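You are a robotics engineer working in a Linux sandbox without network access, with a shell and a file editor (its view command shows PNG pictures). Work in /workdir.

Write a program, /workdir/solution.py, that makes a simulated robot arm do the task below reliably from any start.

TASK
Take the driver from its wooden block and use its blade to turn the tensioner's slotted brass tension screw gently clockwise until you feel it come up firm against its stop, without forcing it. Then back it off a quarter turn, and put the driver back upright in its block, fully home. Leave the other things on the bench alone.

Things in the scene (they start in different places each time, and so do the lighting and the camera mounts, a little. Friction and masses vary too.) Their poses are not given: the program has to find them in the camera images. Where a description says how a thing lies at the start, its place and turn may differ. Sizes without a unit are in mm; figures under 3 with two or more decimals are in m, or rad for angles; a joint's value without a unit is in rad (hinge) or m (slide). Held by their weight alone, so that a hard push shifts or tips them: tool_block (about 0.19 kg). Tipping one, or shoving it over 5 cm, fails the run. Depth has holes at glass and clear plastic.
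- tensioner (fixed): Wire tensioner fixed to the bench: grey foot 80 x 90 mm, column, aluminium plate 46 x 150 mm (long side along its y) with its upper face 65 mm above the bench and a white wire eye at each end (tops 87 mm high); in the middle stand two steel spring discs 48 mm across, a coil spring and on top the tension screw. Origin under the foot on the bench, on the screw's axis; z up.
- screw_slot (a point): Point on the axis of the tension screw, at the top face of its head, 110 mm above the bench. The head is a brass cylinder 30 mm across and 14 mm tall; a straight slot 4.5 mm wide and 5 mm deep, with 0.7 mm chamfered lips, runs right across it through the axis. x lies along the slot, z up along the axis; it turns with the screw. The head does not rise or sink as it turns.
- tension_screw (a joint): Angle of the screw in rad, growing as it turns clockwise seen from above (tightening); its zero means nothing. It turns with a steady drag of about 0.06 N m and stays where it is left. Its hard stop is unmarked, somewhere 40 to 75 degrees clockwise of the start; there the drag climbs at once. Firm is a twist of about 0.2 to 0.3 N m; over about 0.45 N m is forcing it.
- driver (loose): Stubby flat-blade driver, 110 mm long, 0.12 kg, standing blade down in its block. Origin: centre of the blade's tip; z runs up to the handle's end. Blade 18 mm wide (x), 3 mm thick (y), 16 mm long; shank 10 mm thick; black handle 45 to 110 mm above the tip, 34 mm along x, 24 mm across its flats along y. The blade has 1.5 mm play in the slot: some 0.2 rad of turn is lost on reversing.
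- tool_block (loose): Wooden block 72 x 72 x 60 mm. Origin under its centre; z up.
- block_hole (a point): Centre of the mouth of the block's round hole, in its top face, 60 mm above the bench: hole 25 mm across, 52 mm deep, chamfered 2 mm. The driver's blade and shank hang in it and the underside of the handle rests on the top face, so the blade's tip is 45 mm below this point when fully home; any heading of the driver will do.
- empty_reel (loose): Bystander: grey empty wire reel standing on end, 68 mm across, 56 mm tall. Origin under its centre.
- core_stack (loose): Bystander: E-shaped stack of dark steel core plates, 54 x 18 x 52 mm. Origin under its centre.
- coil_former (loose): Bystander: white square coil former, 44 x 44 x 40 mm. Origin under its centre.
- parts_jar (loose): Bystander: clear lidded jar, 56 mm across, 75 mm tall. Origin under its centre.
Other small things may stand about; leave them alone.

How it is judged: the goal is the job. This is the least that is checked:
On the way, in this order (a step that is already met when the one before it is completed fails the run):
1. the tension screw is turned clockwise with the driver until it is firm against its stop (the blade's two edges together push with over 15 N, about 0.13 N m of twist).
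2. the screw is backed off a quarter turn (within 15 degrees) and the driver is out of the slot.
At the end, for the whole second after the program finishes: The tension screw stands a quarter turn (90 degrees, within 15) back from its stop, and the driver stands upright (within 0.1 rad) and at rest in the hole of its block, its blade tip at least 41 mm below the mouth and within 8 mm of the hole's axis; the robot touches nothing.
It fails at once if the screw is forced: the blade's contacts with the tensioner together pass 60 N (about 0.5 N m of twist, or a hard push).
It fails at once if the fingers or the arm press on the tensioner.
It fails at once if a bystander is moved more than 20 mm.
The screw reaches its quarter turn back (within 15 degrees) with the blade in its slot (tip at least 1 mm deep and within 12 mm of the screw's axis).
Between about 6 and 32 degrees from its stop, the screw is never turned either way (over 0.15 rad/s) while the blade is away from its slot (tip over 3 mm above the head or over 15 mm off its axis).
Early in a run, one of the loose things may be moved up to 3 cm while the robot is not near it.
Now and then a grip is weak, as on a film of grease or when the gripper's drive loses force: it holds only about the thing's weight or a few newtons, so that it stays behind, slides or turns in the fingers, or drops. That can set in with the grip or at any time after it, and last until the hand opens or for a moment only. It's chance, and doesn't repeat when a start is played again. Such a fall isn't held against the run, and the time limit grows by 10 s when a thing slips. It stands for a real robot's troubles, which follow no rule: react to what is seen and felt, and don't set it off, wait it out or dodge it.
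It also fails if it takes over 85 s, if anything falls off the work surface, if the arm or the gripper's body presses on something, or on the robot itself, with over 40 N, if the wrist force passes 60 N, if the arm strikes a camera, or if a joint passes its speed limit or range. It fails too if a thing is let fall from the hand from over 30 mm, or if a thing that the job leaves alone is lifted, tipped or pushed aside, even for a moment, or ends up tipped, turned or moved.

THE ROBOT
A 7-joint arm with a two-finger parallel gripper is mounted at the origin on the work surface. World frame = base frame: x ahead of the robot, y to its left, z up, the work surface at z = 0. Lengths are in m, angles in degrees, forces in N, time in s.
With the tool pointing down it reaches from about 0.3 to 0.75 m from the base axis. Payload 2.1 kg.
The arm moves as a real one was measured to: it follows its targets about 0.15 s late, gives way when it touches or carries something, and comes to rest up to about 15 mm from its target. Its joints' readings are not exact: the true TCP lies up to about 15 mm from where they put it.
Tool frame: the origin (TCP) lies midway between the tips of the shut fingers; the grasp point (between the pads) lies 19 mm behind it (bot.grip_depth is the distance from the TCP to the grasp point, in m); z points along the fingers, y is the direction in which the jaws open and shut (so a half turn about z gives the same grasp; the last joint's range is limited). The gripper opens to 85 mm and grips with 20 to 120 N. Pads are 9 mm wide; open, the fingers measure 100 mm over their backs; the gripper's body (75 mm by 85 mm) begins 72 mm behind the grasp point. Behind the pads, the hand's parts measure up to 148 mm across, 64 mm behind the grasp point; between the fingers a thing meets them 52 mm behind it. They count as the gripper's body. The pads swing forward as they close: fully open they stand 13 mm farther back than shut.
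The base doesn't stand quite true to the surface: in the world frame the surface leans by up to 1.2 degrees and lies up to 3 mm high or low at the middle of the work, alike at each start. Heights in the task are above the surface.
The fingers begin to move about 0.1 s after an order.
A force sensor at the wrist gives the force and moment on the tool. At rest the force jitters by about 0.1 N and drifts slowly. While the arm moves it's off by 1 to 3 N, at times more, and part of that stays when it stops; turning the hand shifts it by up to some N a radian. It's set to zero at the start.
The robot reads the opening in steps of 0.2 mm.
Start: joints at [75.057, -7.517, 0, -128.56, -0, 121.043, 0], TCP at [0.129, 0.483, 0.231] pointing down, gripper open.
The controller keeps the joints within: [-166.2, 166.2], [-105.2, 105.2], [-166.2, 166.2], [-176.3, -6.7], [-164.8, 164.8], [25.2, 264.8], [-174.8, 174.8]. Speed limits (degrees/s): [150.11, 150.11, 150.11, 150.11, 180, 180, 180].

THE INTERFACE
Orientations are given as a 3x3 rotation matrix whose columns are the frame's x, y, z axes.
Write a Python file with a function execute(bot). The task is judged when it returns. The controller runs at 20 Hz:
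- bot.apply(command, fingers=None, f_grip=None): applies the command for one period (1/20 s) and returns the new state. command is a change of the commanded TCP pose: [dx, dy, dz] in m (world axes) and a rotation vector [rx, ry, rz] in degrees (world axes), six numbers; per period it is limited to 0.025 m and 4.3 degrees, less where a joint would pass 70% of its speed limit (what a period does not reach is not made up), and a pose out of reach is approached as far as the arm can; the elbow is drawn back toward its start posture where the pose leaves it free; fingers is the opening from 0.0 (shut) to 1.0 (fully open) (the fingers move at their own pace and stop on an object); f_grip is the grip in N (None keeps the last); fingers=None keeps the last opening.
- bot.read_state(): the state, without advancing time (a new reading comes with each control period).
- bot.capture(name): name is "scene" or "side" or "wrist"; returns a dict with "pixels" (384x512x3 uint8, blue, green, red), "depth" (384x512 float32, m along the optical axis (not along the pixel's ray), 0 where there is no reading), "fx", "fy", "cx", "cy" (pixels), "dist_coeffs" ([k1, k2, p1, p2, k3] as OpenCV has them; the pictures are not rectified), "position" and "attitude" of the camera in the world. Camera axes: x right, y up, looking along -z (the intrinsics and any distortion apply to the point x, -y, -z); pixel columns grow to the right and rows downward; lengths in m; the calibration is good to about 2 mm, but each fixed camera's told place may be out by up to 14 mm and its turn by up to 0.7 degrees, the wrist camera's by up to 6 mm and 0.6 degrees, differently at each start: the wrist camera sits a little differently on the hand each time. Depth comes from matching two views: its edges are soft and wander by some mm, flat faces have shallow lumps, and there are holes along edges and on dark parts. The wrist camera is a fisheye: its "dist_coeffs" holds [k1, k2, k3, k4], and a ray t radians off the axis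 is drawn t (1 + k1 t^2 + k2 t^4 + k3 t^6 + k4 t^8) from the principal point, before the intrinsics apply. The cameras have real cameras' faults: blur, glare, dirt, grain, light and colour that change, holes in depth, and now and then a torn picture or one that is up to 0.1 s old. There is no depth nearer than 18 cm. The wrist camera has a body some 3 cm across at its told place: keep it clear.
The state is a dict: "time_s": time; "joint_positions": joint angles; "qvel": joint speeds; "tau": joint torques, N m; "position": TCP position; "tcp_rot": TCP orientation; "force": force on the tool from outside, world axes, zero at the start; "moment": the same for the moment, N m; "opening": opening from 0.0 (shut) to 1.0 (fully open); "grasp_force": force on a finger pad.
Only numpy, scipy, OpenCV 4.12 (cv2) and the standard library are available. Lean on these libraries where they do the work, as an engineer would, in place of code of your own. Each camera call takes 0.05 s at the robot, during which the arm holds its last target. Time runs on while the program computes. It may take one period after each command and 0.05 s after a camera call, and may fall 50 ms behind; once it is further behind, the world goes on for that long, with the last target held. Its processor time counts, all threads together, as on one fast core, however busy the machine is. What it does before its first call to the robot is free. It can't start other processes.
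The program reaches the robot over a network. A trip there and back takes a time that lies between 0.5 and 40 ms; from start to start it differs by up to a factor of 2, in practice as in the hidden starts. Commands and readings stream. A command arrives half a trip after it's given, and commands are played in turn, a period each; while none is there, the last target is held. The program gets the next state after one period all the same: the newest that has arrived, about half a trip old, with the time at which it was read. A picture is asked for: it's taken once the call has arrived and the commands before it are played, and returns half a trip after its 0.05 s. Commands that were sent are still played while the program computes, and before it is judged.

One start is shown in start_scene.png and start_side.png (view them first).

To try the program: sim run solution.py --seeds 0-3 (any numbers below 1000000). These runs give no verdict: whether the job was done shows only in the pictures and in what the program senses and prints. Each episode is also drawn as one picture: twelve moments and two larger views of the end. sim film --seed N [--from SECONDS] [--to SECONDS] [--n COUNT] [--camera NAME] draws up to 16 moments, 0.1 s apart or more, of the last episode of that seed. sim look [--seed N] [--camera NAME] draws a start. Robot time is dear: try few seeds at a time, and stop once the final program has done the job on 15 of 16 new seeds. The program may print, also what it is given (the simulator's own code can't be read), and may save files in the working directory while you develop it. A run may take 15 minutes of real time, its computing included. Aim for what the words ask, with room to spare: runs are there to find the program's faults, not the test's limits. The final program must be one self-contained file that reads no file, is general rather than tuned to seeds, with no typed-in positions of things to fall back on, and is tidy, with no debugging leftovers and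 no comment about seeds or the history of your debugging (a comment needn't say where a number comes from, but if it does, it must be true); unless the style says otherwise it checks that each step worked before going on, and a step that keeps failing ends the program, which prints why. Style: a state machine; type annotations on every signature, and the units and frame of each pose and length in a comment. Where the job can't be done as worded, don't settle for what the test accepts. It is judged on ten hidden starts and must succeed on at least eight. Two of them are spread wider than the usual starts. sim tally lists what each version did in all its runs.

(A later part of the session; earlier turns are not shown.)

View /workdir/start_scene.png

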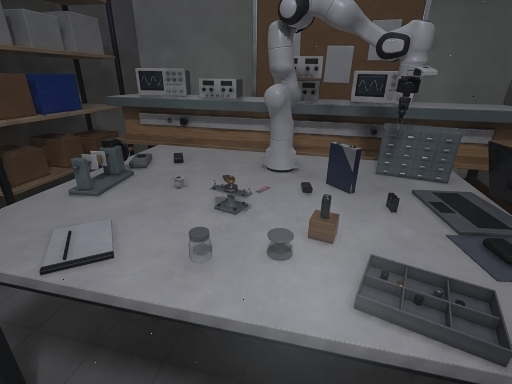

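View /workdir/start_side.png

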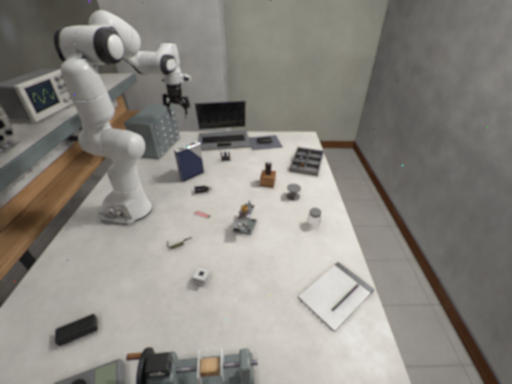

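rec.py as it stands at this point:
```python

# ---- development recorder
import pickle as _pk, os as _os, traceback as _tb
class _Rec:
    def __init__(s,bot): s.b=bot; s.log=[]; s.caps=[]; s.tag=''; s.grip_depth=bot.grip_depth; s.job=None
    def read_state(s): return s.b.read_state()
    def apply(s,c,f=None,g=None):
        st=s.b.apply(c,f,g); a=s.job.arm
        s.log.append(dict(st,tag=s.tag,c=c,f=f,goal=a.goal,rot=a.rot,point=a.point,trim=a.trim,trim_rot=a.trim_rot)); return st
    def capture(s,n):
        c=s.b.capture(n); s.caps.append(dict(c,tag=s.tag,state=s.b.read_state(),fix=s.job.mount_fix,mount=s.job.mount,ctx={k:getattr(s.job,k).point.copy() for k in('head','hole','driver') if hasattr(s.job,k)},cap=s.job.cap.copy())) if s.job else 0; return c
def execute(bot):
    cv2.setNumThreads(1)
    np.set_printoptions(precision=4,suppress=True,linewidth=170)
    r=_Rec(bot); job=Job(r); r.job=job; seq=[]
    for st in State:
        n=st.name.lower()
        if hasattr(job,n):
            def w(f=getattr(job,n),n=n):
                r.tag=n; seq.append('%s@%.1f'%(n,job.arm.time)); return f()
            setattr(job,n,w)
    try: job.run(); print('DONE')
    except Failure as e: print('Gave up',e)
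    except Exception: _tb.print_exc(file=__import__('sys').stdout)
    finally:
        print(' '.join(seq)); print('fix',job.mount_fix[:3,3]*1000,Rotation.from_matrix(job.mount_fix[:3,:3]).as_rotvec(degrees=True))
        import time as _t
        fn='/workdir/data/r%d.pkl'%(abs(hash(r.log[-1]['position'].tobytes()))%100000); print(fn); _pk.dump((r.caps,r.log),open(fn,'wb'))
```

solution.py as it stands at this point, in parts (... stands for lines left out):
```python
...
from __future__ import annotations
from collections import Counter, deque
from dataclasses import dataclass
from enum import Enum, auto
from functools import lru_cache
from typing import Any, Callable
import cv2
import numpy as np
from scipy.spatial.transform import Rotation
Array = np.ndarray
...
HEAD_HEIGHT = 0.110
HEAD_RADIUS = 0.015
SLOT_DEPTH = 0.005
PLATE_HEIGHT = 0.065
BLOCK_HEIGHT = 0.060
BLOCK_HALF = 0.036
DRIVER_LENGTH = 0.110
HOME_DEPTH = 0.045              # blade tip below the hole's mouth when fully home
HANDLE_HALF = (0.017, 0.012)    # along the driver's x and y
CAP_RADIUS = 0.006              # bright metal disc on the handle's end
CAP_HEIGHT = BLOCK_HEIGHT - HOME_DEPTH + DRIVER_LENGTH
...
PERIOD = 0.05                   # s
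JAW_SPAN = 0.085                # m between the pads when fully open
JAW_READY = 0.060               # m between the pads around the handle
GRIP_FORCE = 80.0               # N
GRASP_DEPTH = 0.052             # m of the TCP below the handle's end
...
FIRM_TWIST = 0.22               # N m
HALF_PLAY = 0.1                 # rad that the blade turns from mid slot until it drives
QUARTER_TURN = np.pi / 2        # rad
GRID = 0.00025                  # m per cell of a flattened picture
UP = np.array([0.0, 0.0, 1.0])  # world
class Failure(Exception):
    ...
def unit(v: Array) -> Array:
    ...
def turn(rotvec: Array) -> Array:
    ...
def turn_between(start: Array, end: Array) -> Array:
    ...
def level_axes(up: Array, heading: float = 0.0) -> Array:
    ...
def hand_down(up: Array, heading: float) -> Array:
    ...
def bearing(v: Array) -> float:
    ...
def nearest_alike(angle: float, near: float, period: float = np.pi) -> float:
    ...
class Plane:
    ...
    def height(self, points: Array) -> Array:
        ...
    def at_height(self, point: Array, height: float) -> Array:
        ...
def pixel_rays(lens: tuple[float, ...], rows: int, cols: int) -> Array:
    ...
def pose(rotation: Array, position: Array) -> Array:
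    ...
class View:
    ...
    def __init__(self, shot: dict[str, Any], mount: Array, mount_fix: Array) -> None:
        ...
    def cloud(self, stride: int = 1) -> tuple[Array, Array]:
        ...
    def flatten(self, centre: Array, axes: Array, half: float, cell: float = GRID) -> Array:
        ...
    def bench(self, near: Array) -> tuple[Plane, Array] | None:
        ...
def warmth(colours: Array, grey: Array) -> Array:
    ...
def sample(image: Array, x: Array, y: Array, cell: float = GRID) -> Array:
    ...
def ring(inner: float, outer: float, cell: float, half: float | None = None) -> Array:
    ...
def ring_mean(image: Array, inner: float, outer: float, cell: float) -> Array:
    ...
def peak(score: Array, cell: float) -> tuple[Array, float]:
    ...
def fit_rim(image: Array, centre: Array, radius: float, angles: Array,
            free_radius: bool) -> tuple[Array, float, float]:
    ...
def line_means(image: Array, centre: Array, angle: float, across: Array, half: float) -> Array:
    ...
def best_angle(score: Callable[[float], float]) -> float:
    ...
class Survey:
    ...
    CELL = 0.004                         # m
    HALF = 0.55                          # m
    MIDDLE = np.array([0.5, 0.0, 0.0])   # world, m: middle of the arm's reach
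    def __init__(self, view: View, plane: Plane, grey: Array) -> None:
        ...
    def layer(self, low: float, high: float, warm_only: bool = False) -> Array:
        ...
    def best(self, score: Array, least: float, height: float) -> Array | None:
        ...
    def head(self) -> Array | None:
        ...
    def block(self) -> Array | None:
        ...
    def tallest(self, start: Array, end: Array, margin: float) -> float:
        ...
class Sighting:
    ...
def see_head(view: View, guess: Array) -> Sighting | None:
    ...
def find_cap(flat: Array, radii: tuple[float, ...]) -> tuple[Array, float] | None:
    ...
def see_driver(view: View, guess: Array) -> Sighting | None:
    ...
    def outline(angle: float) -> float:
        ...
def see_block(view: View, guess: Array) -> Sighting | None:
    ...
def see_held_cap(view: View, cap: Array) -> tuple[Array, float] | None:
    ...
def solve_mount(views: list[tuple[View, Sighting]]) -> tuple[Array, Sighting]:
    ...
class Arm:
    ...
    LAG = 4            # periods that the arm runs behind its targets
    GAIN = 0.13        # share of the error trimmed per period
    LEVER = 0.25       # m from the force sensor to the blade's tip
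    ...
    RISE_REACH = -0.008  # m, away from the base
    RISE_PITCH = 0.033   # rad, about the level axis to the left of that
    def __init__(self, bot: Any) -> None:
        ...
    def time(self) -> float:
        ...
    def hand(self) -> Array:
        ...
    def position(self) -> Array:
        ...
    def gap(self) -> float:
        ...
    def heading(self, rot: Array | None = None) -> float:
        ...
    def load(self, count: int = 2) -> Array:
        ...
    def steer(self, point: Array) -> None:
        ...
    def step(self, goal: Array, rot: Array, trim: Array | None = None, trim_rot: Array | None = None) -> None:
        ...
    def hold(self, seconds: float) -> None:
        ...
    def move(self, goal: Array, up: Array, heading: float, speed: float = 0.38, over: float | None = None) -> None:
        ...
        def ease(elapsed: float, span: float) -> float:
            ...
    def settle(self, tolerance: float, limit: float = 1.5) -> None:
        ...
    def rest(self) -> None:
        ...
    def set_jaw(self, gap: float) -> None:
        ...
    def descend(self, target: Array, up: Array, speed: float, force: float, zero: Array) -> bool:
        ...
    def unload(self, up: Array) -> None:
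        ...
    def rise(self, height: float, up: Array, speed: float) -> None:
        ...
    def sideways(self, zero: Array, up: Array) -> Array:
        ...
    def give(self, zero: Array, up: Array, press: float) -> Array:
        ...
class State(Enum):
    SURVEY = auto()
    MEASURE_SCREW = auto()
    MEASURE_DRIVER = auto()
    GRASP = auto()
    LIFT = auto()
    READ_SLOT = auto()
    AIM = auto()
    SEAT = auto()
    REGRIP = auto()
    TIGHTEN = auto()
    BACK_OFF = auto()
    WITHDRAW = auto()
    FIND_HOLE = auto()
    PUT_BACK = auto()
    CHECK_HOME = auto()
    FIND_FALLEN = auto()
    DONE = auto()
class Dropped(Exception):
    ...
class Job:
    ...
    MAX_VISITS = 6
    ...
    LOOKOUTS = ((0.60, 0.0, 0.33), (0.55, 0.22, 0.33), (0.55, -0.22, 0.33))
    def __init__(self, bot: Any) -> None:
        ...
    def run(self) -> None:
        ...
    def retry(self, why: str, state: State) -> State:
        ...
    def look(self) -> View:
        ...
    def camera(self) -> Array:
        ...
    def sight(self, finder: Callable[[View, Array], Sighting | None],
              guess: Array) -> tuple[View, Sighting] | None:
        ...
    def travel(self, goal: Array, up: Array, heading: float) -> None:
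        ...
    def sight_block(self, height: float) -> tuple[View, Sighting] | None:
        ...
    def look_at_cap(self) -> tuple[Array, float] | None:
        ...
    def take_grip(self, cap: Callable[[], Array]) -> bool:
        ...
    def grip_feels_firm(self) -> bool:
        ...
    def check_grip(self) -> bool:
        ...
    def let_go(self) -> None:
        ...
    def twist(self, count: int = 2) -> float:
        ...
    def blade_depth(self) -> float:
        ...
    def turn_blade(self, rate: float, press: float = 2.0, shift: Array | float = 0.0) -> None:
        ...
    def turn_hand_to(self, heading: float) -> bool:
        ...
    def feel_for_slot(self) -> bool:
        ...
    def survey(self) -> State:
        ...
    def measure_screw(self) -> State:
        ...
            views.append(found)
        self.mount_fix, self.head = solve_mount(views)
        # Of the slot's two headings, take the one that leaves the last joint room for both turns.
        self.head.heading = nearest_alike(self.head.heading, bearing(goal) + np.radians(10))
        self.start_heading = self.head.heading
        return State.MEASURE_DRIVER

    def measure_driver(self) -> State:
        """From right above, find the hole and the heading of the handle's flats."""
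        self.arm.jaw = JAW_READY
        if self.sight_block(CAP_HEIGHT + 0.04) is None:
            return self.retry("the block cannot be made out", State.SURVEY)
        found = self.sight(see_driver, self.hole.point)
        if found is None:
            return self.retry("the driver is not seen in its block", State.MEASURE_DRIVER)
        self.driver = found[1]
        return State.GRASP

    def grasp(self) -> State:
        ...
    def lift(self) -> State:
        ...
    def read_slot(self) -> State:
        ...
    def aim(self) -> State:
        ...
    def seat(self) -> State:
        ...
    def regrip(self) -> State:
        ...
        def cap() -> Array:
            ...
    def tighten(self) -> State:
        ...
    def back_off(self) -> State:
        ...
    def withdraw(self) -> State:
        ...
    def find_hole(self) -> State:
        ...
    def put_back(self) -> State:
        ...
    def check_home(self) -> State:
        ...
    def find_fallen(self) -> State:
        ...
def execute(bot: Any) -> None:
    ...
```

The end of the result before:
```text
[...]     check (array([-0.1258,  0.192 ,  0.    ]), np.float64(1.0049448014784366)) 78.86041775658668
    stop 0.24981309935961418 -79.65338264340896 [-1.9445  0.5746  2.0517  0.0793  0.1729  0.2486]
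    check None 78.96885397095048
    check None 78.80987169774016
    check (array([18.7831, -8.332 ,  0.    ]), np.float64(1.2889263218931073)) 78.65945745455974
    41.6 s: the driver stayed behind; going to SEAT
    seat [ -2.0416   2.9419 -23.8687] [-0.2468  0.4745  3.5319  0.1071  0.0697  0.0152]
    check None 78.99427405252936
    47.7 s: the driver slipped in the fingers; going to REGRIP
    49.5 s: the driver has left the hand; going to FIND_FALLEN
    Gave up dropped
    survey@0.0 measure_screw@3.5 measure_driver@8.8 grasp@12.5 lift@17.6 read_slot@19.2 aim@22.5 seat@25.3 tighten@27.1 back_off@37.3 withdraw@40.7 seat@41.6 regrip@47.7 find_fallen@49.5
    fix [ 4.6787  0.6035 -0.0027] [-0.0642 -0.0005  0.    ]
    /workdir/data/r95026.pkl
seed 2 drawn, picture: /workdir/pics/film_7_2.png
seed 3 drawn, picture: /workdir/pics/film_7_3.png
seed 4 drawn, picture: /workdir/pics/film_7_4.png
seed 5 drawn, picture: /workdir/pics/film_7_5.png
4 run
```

```bash
cd /workdir; cat > v5.py <<'E'
from solution import *
import pickle,sys
rows=[]
for f in sys.argv[1:]:
    caps,log=pickle.load(open(f,'rb'));T=[];seen=set()
    for c in caps:
        if c['cap'].any() and c['tag'] not in seen or c['tag'] in('tighten','back_off','withdraw') and (c['tag'],round(c['state']['time_s'])) not in seen:
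            seen|={c['tag'],(c['tag'],round(c['state']['time_s']))}
            im=cv2.resize(c['pixels'][170:290,225:315],None,fx=2.3,fy=2.3,interpolation=cv2.INTER_CUBIC);cv2.putText(im,c['tag'],(3,14),0,.5,(0,255,0));T.append(im)
    T=(T+[T[0]*0]*10)[:10];rows.append(np.hstack(T))
cv2.imwrite('a.png',np.vstack(rows))
E
python3 v5.py data/r71805.pkl data/r97176.pkl data/r95026.pkl; ls -la data
```

View /workdir/a.png

```text
total 283352
drwxr-xr-x 2 agent agent     4096 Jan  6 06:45 .
drwxr-xr-x 4 agent agent     4096 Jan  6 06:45 ..
-rw-r--r-- 1 agent agent 15358960 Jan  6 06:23 p1_0.pkl
-rw-r--r-- 1 agent agent 30898707 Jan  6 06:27 p2_1.pkl
-rw-r--r-- 1 agent agent 33862392 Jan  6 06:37 r002_77.pkl
-rw-r--r-- 1 agent agent 67108864 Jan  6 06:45 r51158.pkl
-rw-r--r-- 1 agent agent 44868941 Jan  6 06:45 r71805.pkl
-rw-r--r-- 1 agent agent 53159758 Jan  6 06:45 r95026.pkl
-rw-r--r-- 1 agent agent 44874856 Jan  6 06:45 r97176.pkl
```

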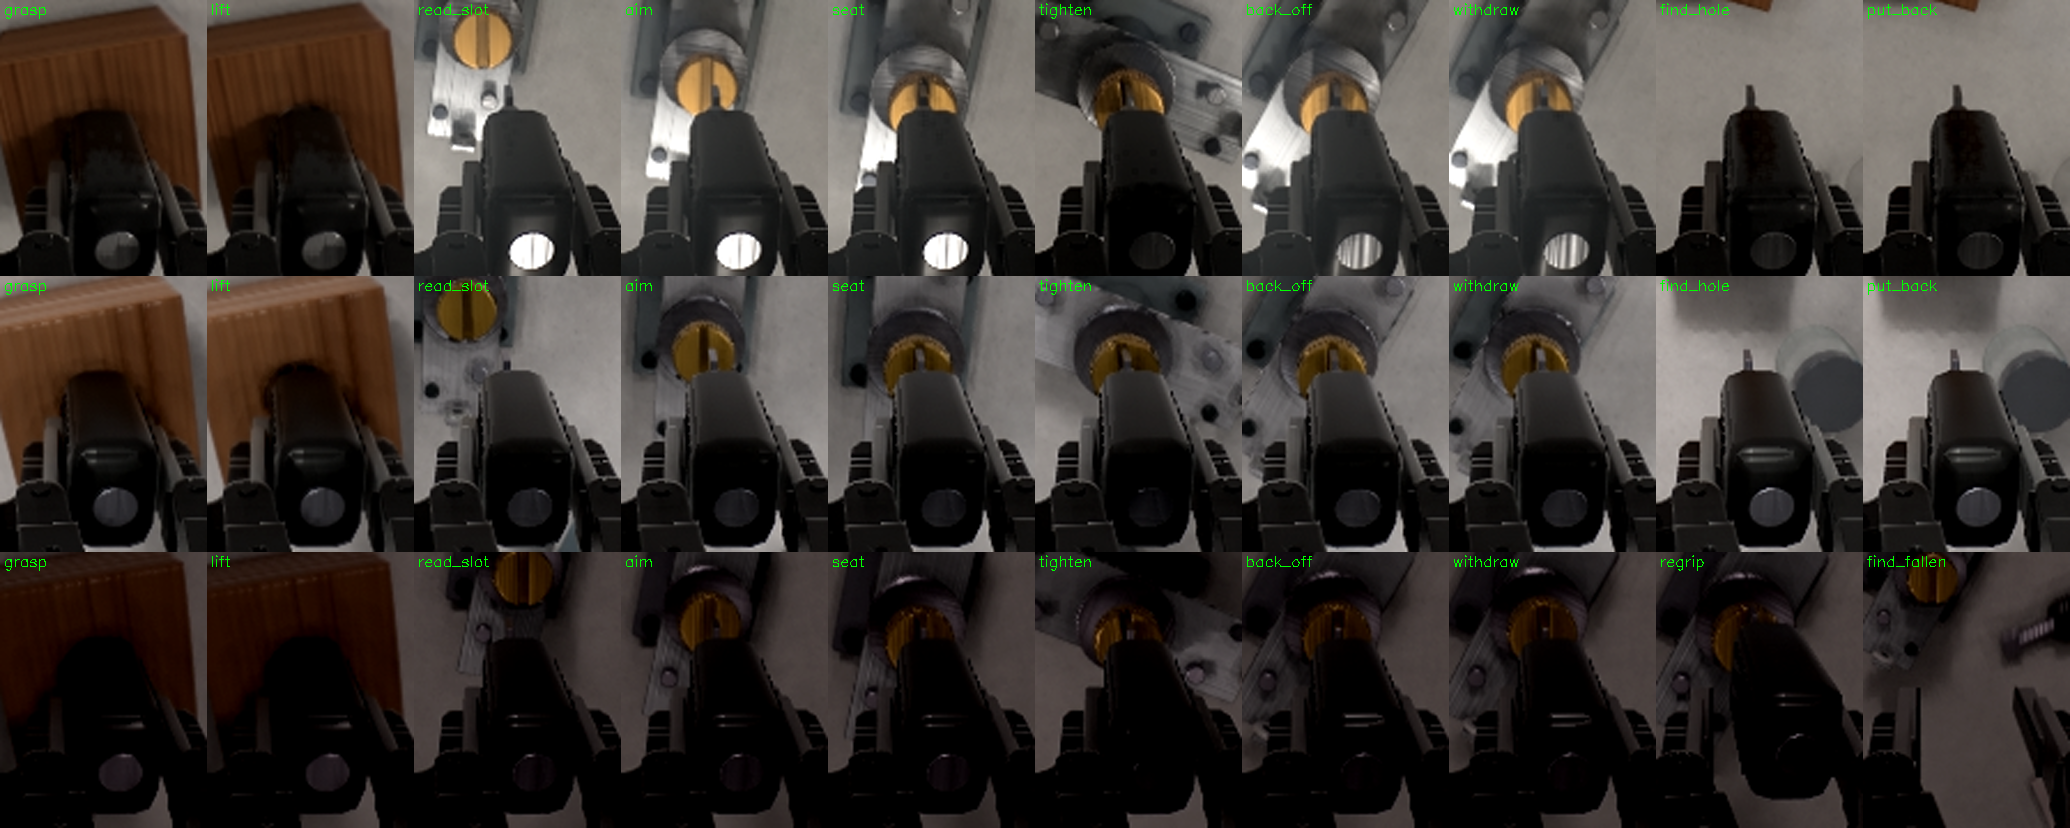

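```bash
cd /workdir; cat > v5.py <<'E'
from solution import *
import pickle,sys
rows=[]
for f in sys.argv[1:]:
    caps,log=pickle.load(open(f,'rb'));T=[];D=[];seen=set()
    for c in caps:
        if c['cap'].any() and c['tag'] not in seen:
            seen|={c['tag']}
            w=np.s_[180:320,235:310]
            im=cv2.resize((255*(c['pixels'][w]/255.)**.5).astype('u1'),None,fx=2.4,fy=2.4,interpolation=cv2.INTER_CUBIC);cv2.putText(im,c['tag'],(3,14),0,.5,(0,255,0));T.append(im)
            d=c['depth'][w].astype('f4');o=cv2.applyColorMap(np.clip((d-.15)/.3*255,0,255).astype('u1'),cv2.COLORMAP_TURBO);o[d==0]=0;D.append(cv2.resize(o,None,fx=2.4,fy=2.4,interpolation=0))
    rows+=[np.hstack((X+[T[0]*0]*10)[:10]) for X in (T,D)]
cv2.imwrite('a.png',np.vstack(rows))
E
python3 v5.py data/r71805.pkl data/r97176.pkl data/r95026.pkl
```

View /workdir/a.png

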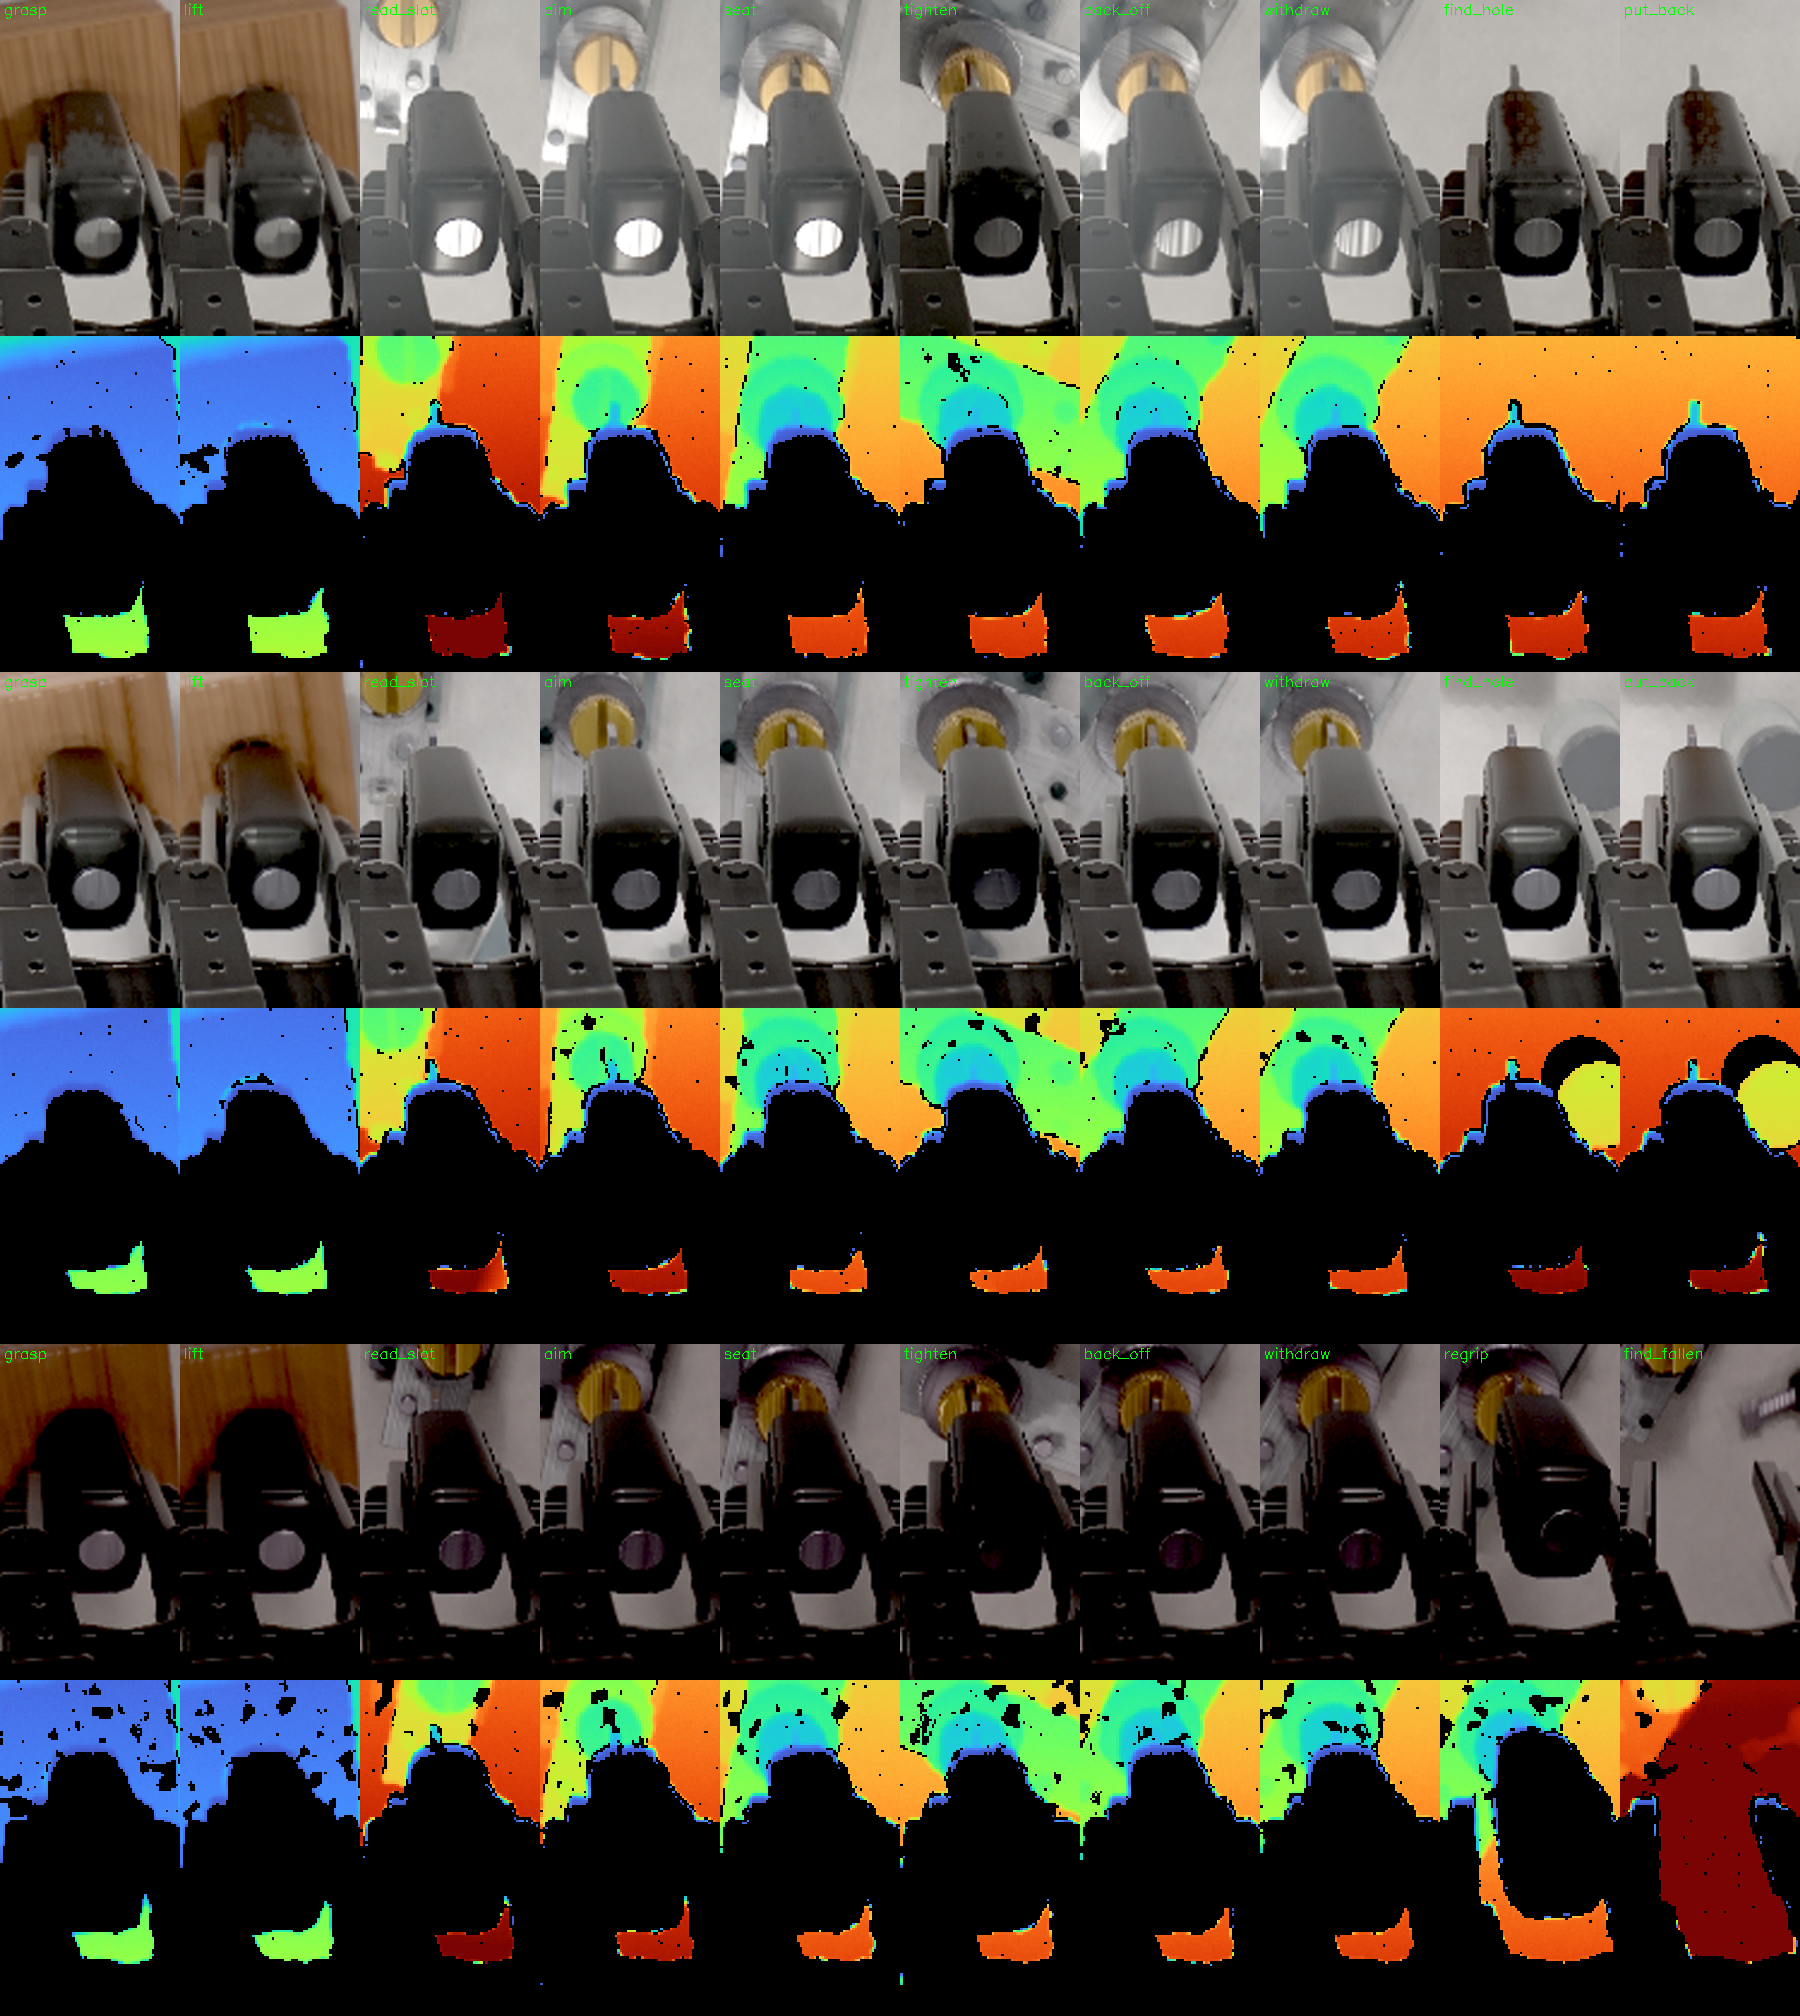

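```bash
cd /workdir; rm data/r51158.pkl; sed -i "s/s.caps.append(dict(c,tag/s.caps.append(dict(c,depth=c['depth'].astype('f2'),tag/" rec.py; cat > t3.py <<'E'
from solution import *
import pickle,sys
np.set_printoptions(precision=1,suppress=True,linewidth=170)
def pix(v,P):
    local=(P.reshape(-1,3)-v.origin)@v.axes; fx,fy,cx,cy,*k=v.lens
    return cv2.fisheye.distortPoints((local[:,:2]/local[:,2:])[:,None],np.array([[fx,0,cx],[0,fy,cy],[0,0,1]]),np.array(k)).reshape(P.shape[:-1]+(2,)).astype('f4')
for f in sys.argv[1:]:
    caps,log=pickle.load(open(f,'rb'));print(f)
    for c in caps:
        v=View(c,c['mount'],c['fix'])
        if c['tag'] in('measure_driver','grasp') and not c['cap'].any():
            d=see_driver(v,c['ctx']['hole']);print(c['tag'],d and (d.point-c['ctx']['hole'])*1000,d and np.degrees(d.heading))
        if not c['cap'].any():continue
        out=[]
        for z,xs in((c['cap'][2],np.arange(-.025,.026,.00025)),(c['cap'][2]+.065,np.arange(.005,-.05,-.00025))):
            X,Y=np.meshgrid(xs,np.linspace(-.005,.005,11));P=np.dstack([X,Y,X*0+z])@v.hand.T+v.tcp;uv=pix(v,P)
            d=cv2.remap(v.depth.astype('f4'),uv,None,cv2.INTER_NEAREST);g=cv2.remap(v.pixels.mean(2),uv,None,cv2.INTER_LINEAR).mean(0)
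            lim=.24 if z<0 else .205
            bg=(d>lim).mean(0); k=np.argmax(np.cumsum(.4-bg)); 
            e=np.gradient(np.sqrt(g+4)); lo=max(k-12,0); j=lo+np.argmax(e[lo:k+12])
            out+=[(xs[k]-c['cap'][0])*1000,(xs[j]-c['cap'][0])*1000,e[j]*10]
        print('%-10s'%c['tag'],np.array(out))
E
python3 t3.py data/r71805.pkl data/r97176.pkl data/r95026.pkl
```

```text
data/r71805.pkl
measure_driver [-7.7 -2.6 64.4] 139.2784179325621
measure_driver [-7.7 -2.6 64.4] 139.44901965917757
measure_driver [-0.4  1.9 65. ] 139.2406299635658
measure_driver [-0.5  1.8 65. ] 139.37420246535376
grasp [ 0.1  1.6 65.3] 143.01471260357698
grasp [ 0.1  1.6 65.3] 140.11480881199495
grasp      [ 13.4  11.9  13.3 -42.3 -43.3   0.2]
lift       [ 13.4  11.9  12.4 -43.1 -40.1   0.8]
lift       [ 12.7  11.9  13.7 -15.6 -17.6   1. ]
read_slot  [ 13.4  11.9  11.  -15.6 -15.6   8.8]
read_slot  [ 13.2  11.9  10.9 -15.6 -15.6   9. ]
read_slot  [ 12.9  11.9  10.9 -15.6 -15.6   8.9]
aim        [ 13.4  11.9  10.4 -15.6 -15.6   8.4]
seat       [ 13.4  11.9  10.5 -15.6 -15.6   7.5]
tighten    [ 13.4  11.9  17.1 -15.6 -15.6   5.7]
back_off   [ 13.4  11.9  10.1 -15.6 -15.6   5.2]
withdraw   [ 13.4  11.9   9.9 -15.6 -15.6   5.7]
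read_slot  [ 13.4  11.9  11.3 -15.6 -15.6   9.3]
read_slot  [ 13.7  11.9  11.2 -15.6 -15.6   9.3]
read_slot  [ 13.4  11.9  11.3 -15.6 -15.6   9.3]
find_hole  [ 13.4  11.9  19.1 -15.6 -15.6  13.4]
find_hole  [ 13.4  11.9  19.1 -15.6 -15.6  13.5]
put_back   [ 13.4  11.9  19.1 -15.6 -15.6  13.5]
put_back   [ 13.4  11.9  17.  -15.6 -14.8   0.5]
put_back   [ 12.7  11.9  13.2 -42.3 -43.1   0.1]
check_home [-23.3 -22.8   0.1   6.7   3.9  -0.2]
check_home [-23.3 -22.6   0.2   6.4   3.7  -0.2]
data/r97176.pkl
measure_driver [-6.3 -0.3 61.7] 147.1574695402759
measure_driver [-6.3 -0.3 61.8] 147.03127205833422
measure_driver [-1.3  2.1 64.9] 147.1099132561319
measure_driver [-1.3  2.  65. ] 146.99282414342
grasp [-1.1  2.7 65.1] 147.78541480123744
grasp [-1.1  2.7 65.2] 146.77052842743495
grasp      [ 12.8  11.3  15.4 -40.7 -38.2   2. ]
lift       [ 12.8  11.3  16.2 -43.7 -41.4   2.3]
lift       [ 12.8  12.1  17.1 -16.7 -15.9   0.9]
read_slot  [ 12.8  11.3  13.  -16.7 -15.7   5.7]
read_slot  [ 13.1  11.3  13.1 -16.7 -15.7   5.9]
read_slot  [ 12.8  11.3  12.9 -16.7 -15.7   6.1]
aim        [ 12.8  12.1  17.9 -15.7 -18.4   0.4]
seat       [ 12.8  12.1  17.7 -16.7 -19.2   1.2]
tighten    [ 13.1  11.3  11.3 -15.7 -18.4   0.7]
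back_off   [ 13.1  12.1  17.1 -15.7 -18.4   0.7]
withdraw   [ 13.1  12.1  16.7 -15.7 -18.4   0.7]
read_slot  [ 13.1  11.3  15.7 -16.7 -15.7   5.3]
read_slot  [ 13.1  12.1  15.7 -15.7 -15.7   5.4]
read_slot  [ 12.8  12.1  15.7 -15.7 -15.7   5.4]
find_hole  [ 12.8  12.1  19.5 -17.4 -15.7  13.9]
find_hole  [ 12.8  12.1  19.4 -17.4 -15.7  13.9]
put_back   [ 12.8  12.1  19.4 -16.7 -15.7  13.9]
put_back   [ 12.8  12.1  16.4 -16.7 -15.9   1.2]
put_back   [ 12.8  11.3  12.6 -40.7 -37.7   2.6]
check_home [-23.7 -22.4   2.7   6.3   5.6   0.3]
check_home [-23.7 -22.4   2.8   6.3   4.6   0.5]
data/r95026.pkl
measure_driver [-3.1  5.1 68.9] 139.0135887372944
measure_driver [-3.1  5.2 68.9] 139.08552411381498
measure_driver [-0.4  3.1 65. ] 139.0990287175924
measure_driver [-0.4  3.1 65. ] 139.073099734436
grasp [-0.9  2.3 65.6] 139.4383768779445
grasp [-0.9  2.4 65.6] 139.34508323752817
grasp      [ 12.   11.2  12.3 -43.3 -40.3   1.4]
lift       [ 11.2  11.2  12.2 -43.3 -40.3   1.5]
lift       [ 12.5  11.2  13.7 -17.  -19.8   1.3]
read_slot  [ 12.   11.   16.6 -18.  -16.3   4.8]
read_slot  [ 12.   11.   16.5 -18.  -16.3   4.9]
read_slot  [ 12.   11.   16.9 -17.  -16.3   4.9]
aim        [ 11.2  11.   16.2 -17.  -16.3   3.9]
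seat       [ 12.   11.   15.  -17.  -16.3   3. ]
tighten    [ 12.   11.   16.3 -16.3 -16.3   4.6]
tighten    [ 12.   11.   16.5 -16.3 -16.3   4.8]
tighten    [ 12.   11.   16.3 -16.3 -16.3   4.7]
back_off   [ 12.   11.   15.  -17.  -16.3   2.5]
back_off   [ 11.7  11.2  14.8 -17.  -16.3   2.1]
back_off   [ 12.   11.2  14.6 -21.3 -19.8   2.3]
withdraw   [ 12.   11.2  14.  -17.  -16.3   2.3]
withdraw   [ 12.   11.2  13.8 -17.  -17.    2.3]
withdraw   [ 12.2  11.2  14.  -17.  -19.8   2.2]
withdraw   [ 12.   11.2  14.4 -17.  -19.8   2.4]
withdraw   [ 11.7  11.2  14.6 -17.  -16.3   2.4]
withdraw   [ 12.   11.2  14.5 -18.  -16.3   2.5]
seat       [ 12.   11.2  14.8 -17.  -16.3   2.4]
seat       [ 11.7  11.2  14.7 -18.  -19.8   2.4]
seat       [ 11.2  11.2  14.7 -17.  -19.8   2.3]
regrip     [  7.2   6.    7.6 -23.  -23.    2.1]
regrip     [  6.5   6.   11.  -23.  -23.    2.3]
regrip     [  6.5   6.    9.9 -23.8 -23.    3.2]
find_fallen [-24.5 -24.    0.1   5.5   3.7   0.1]
```

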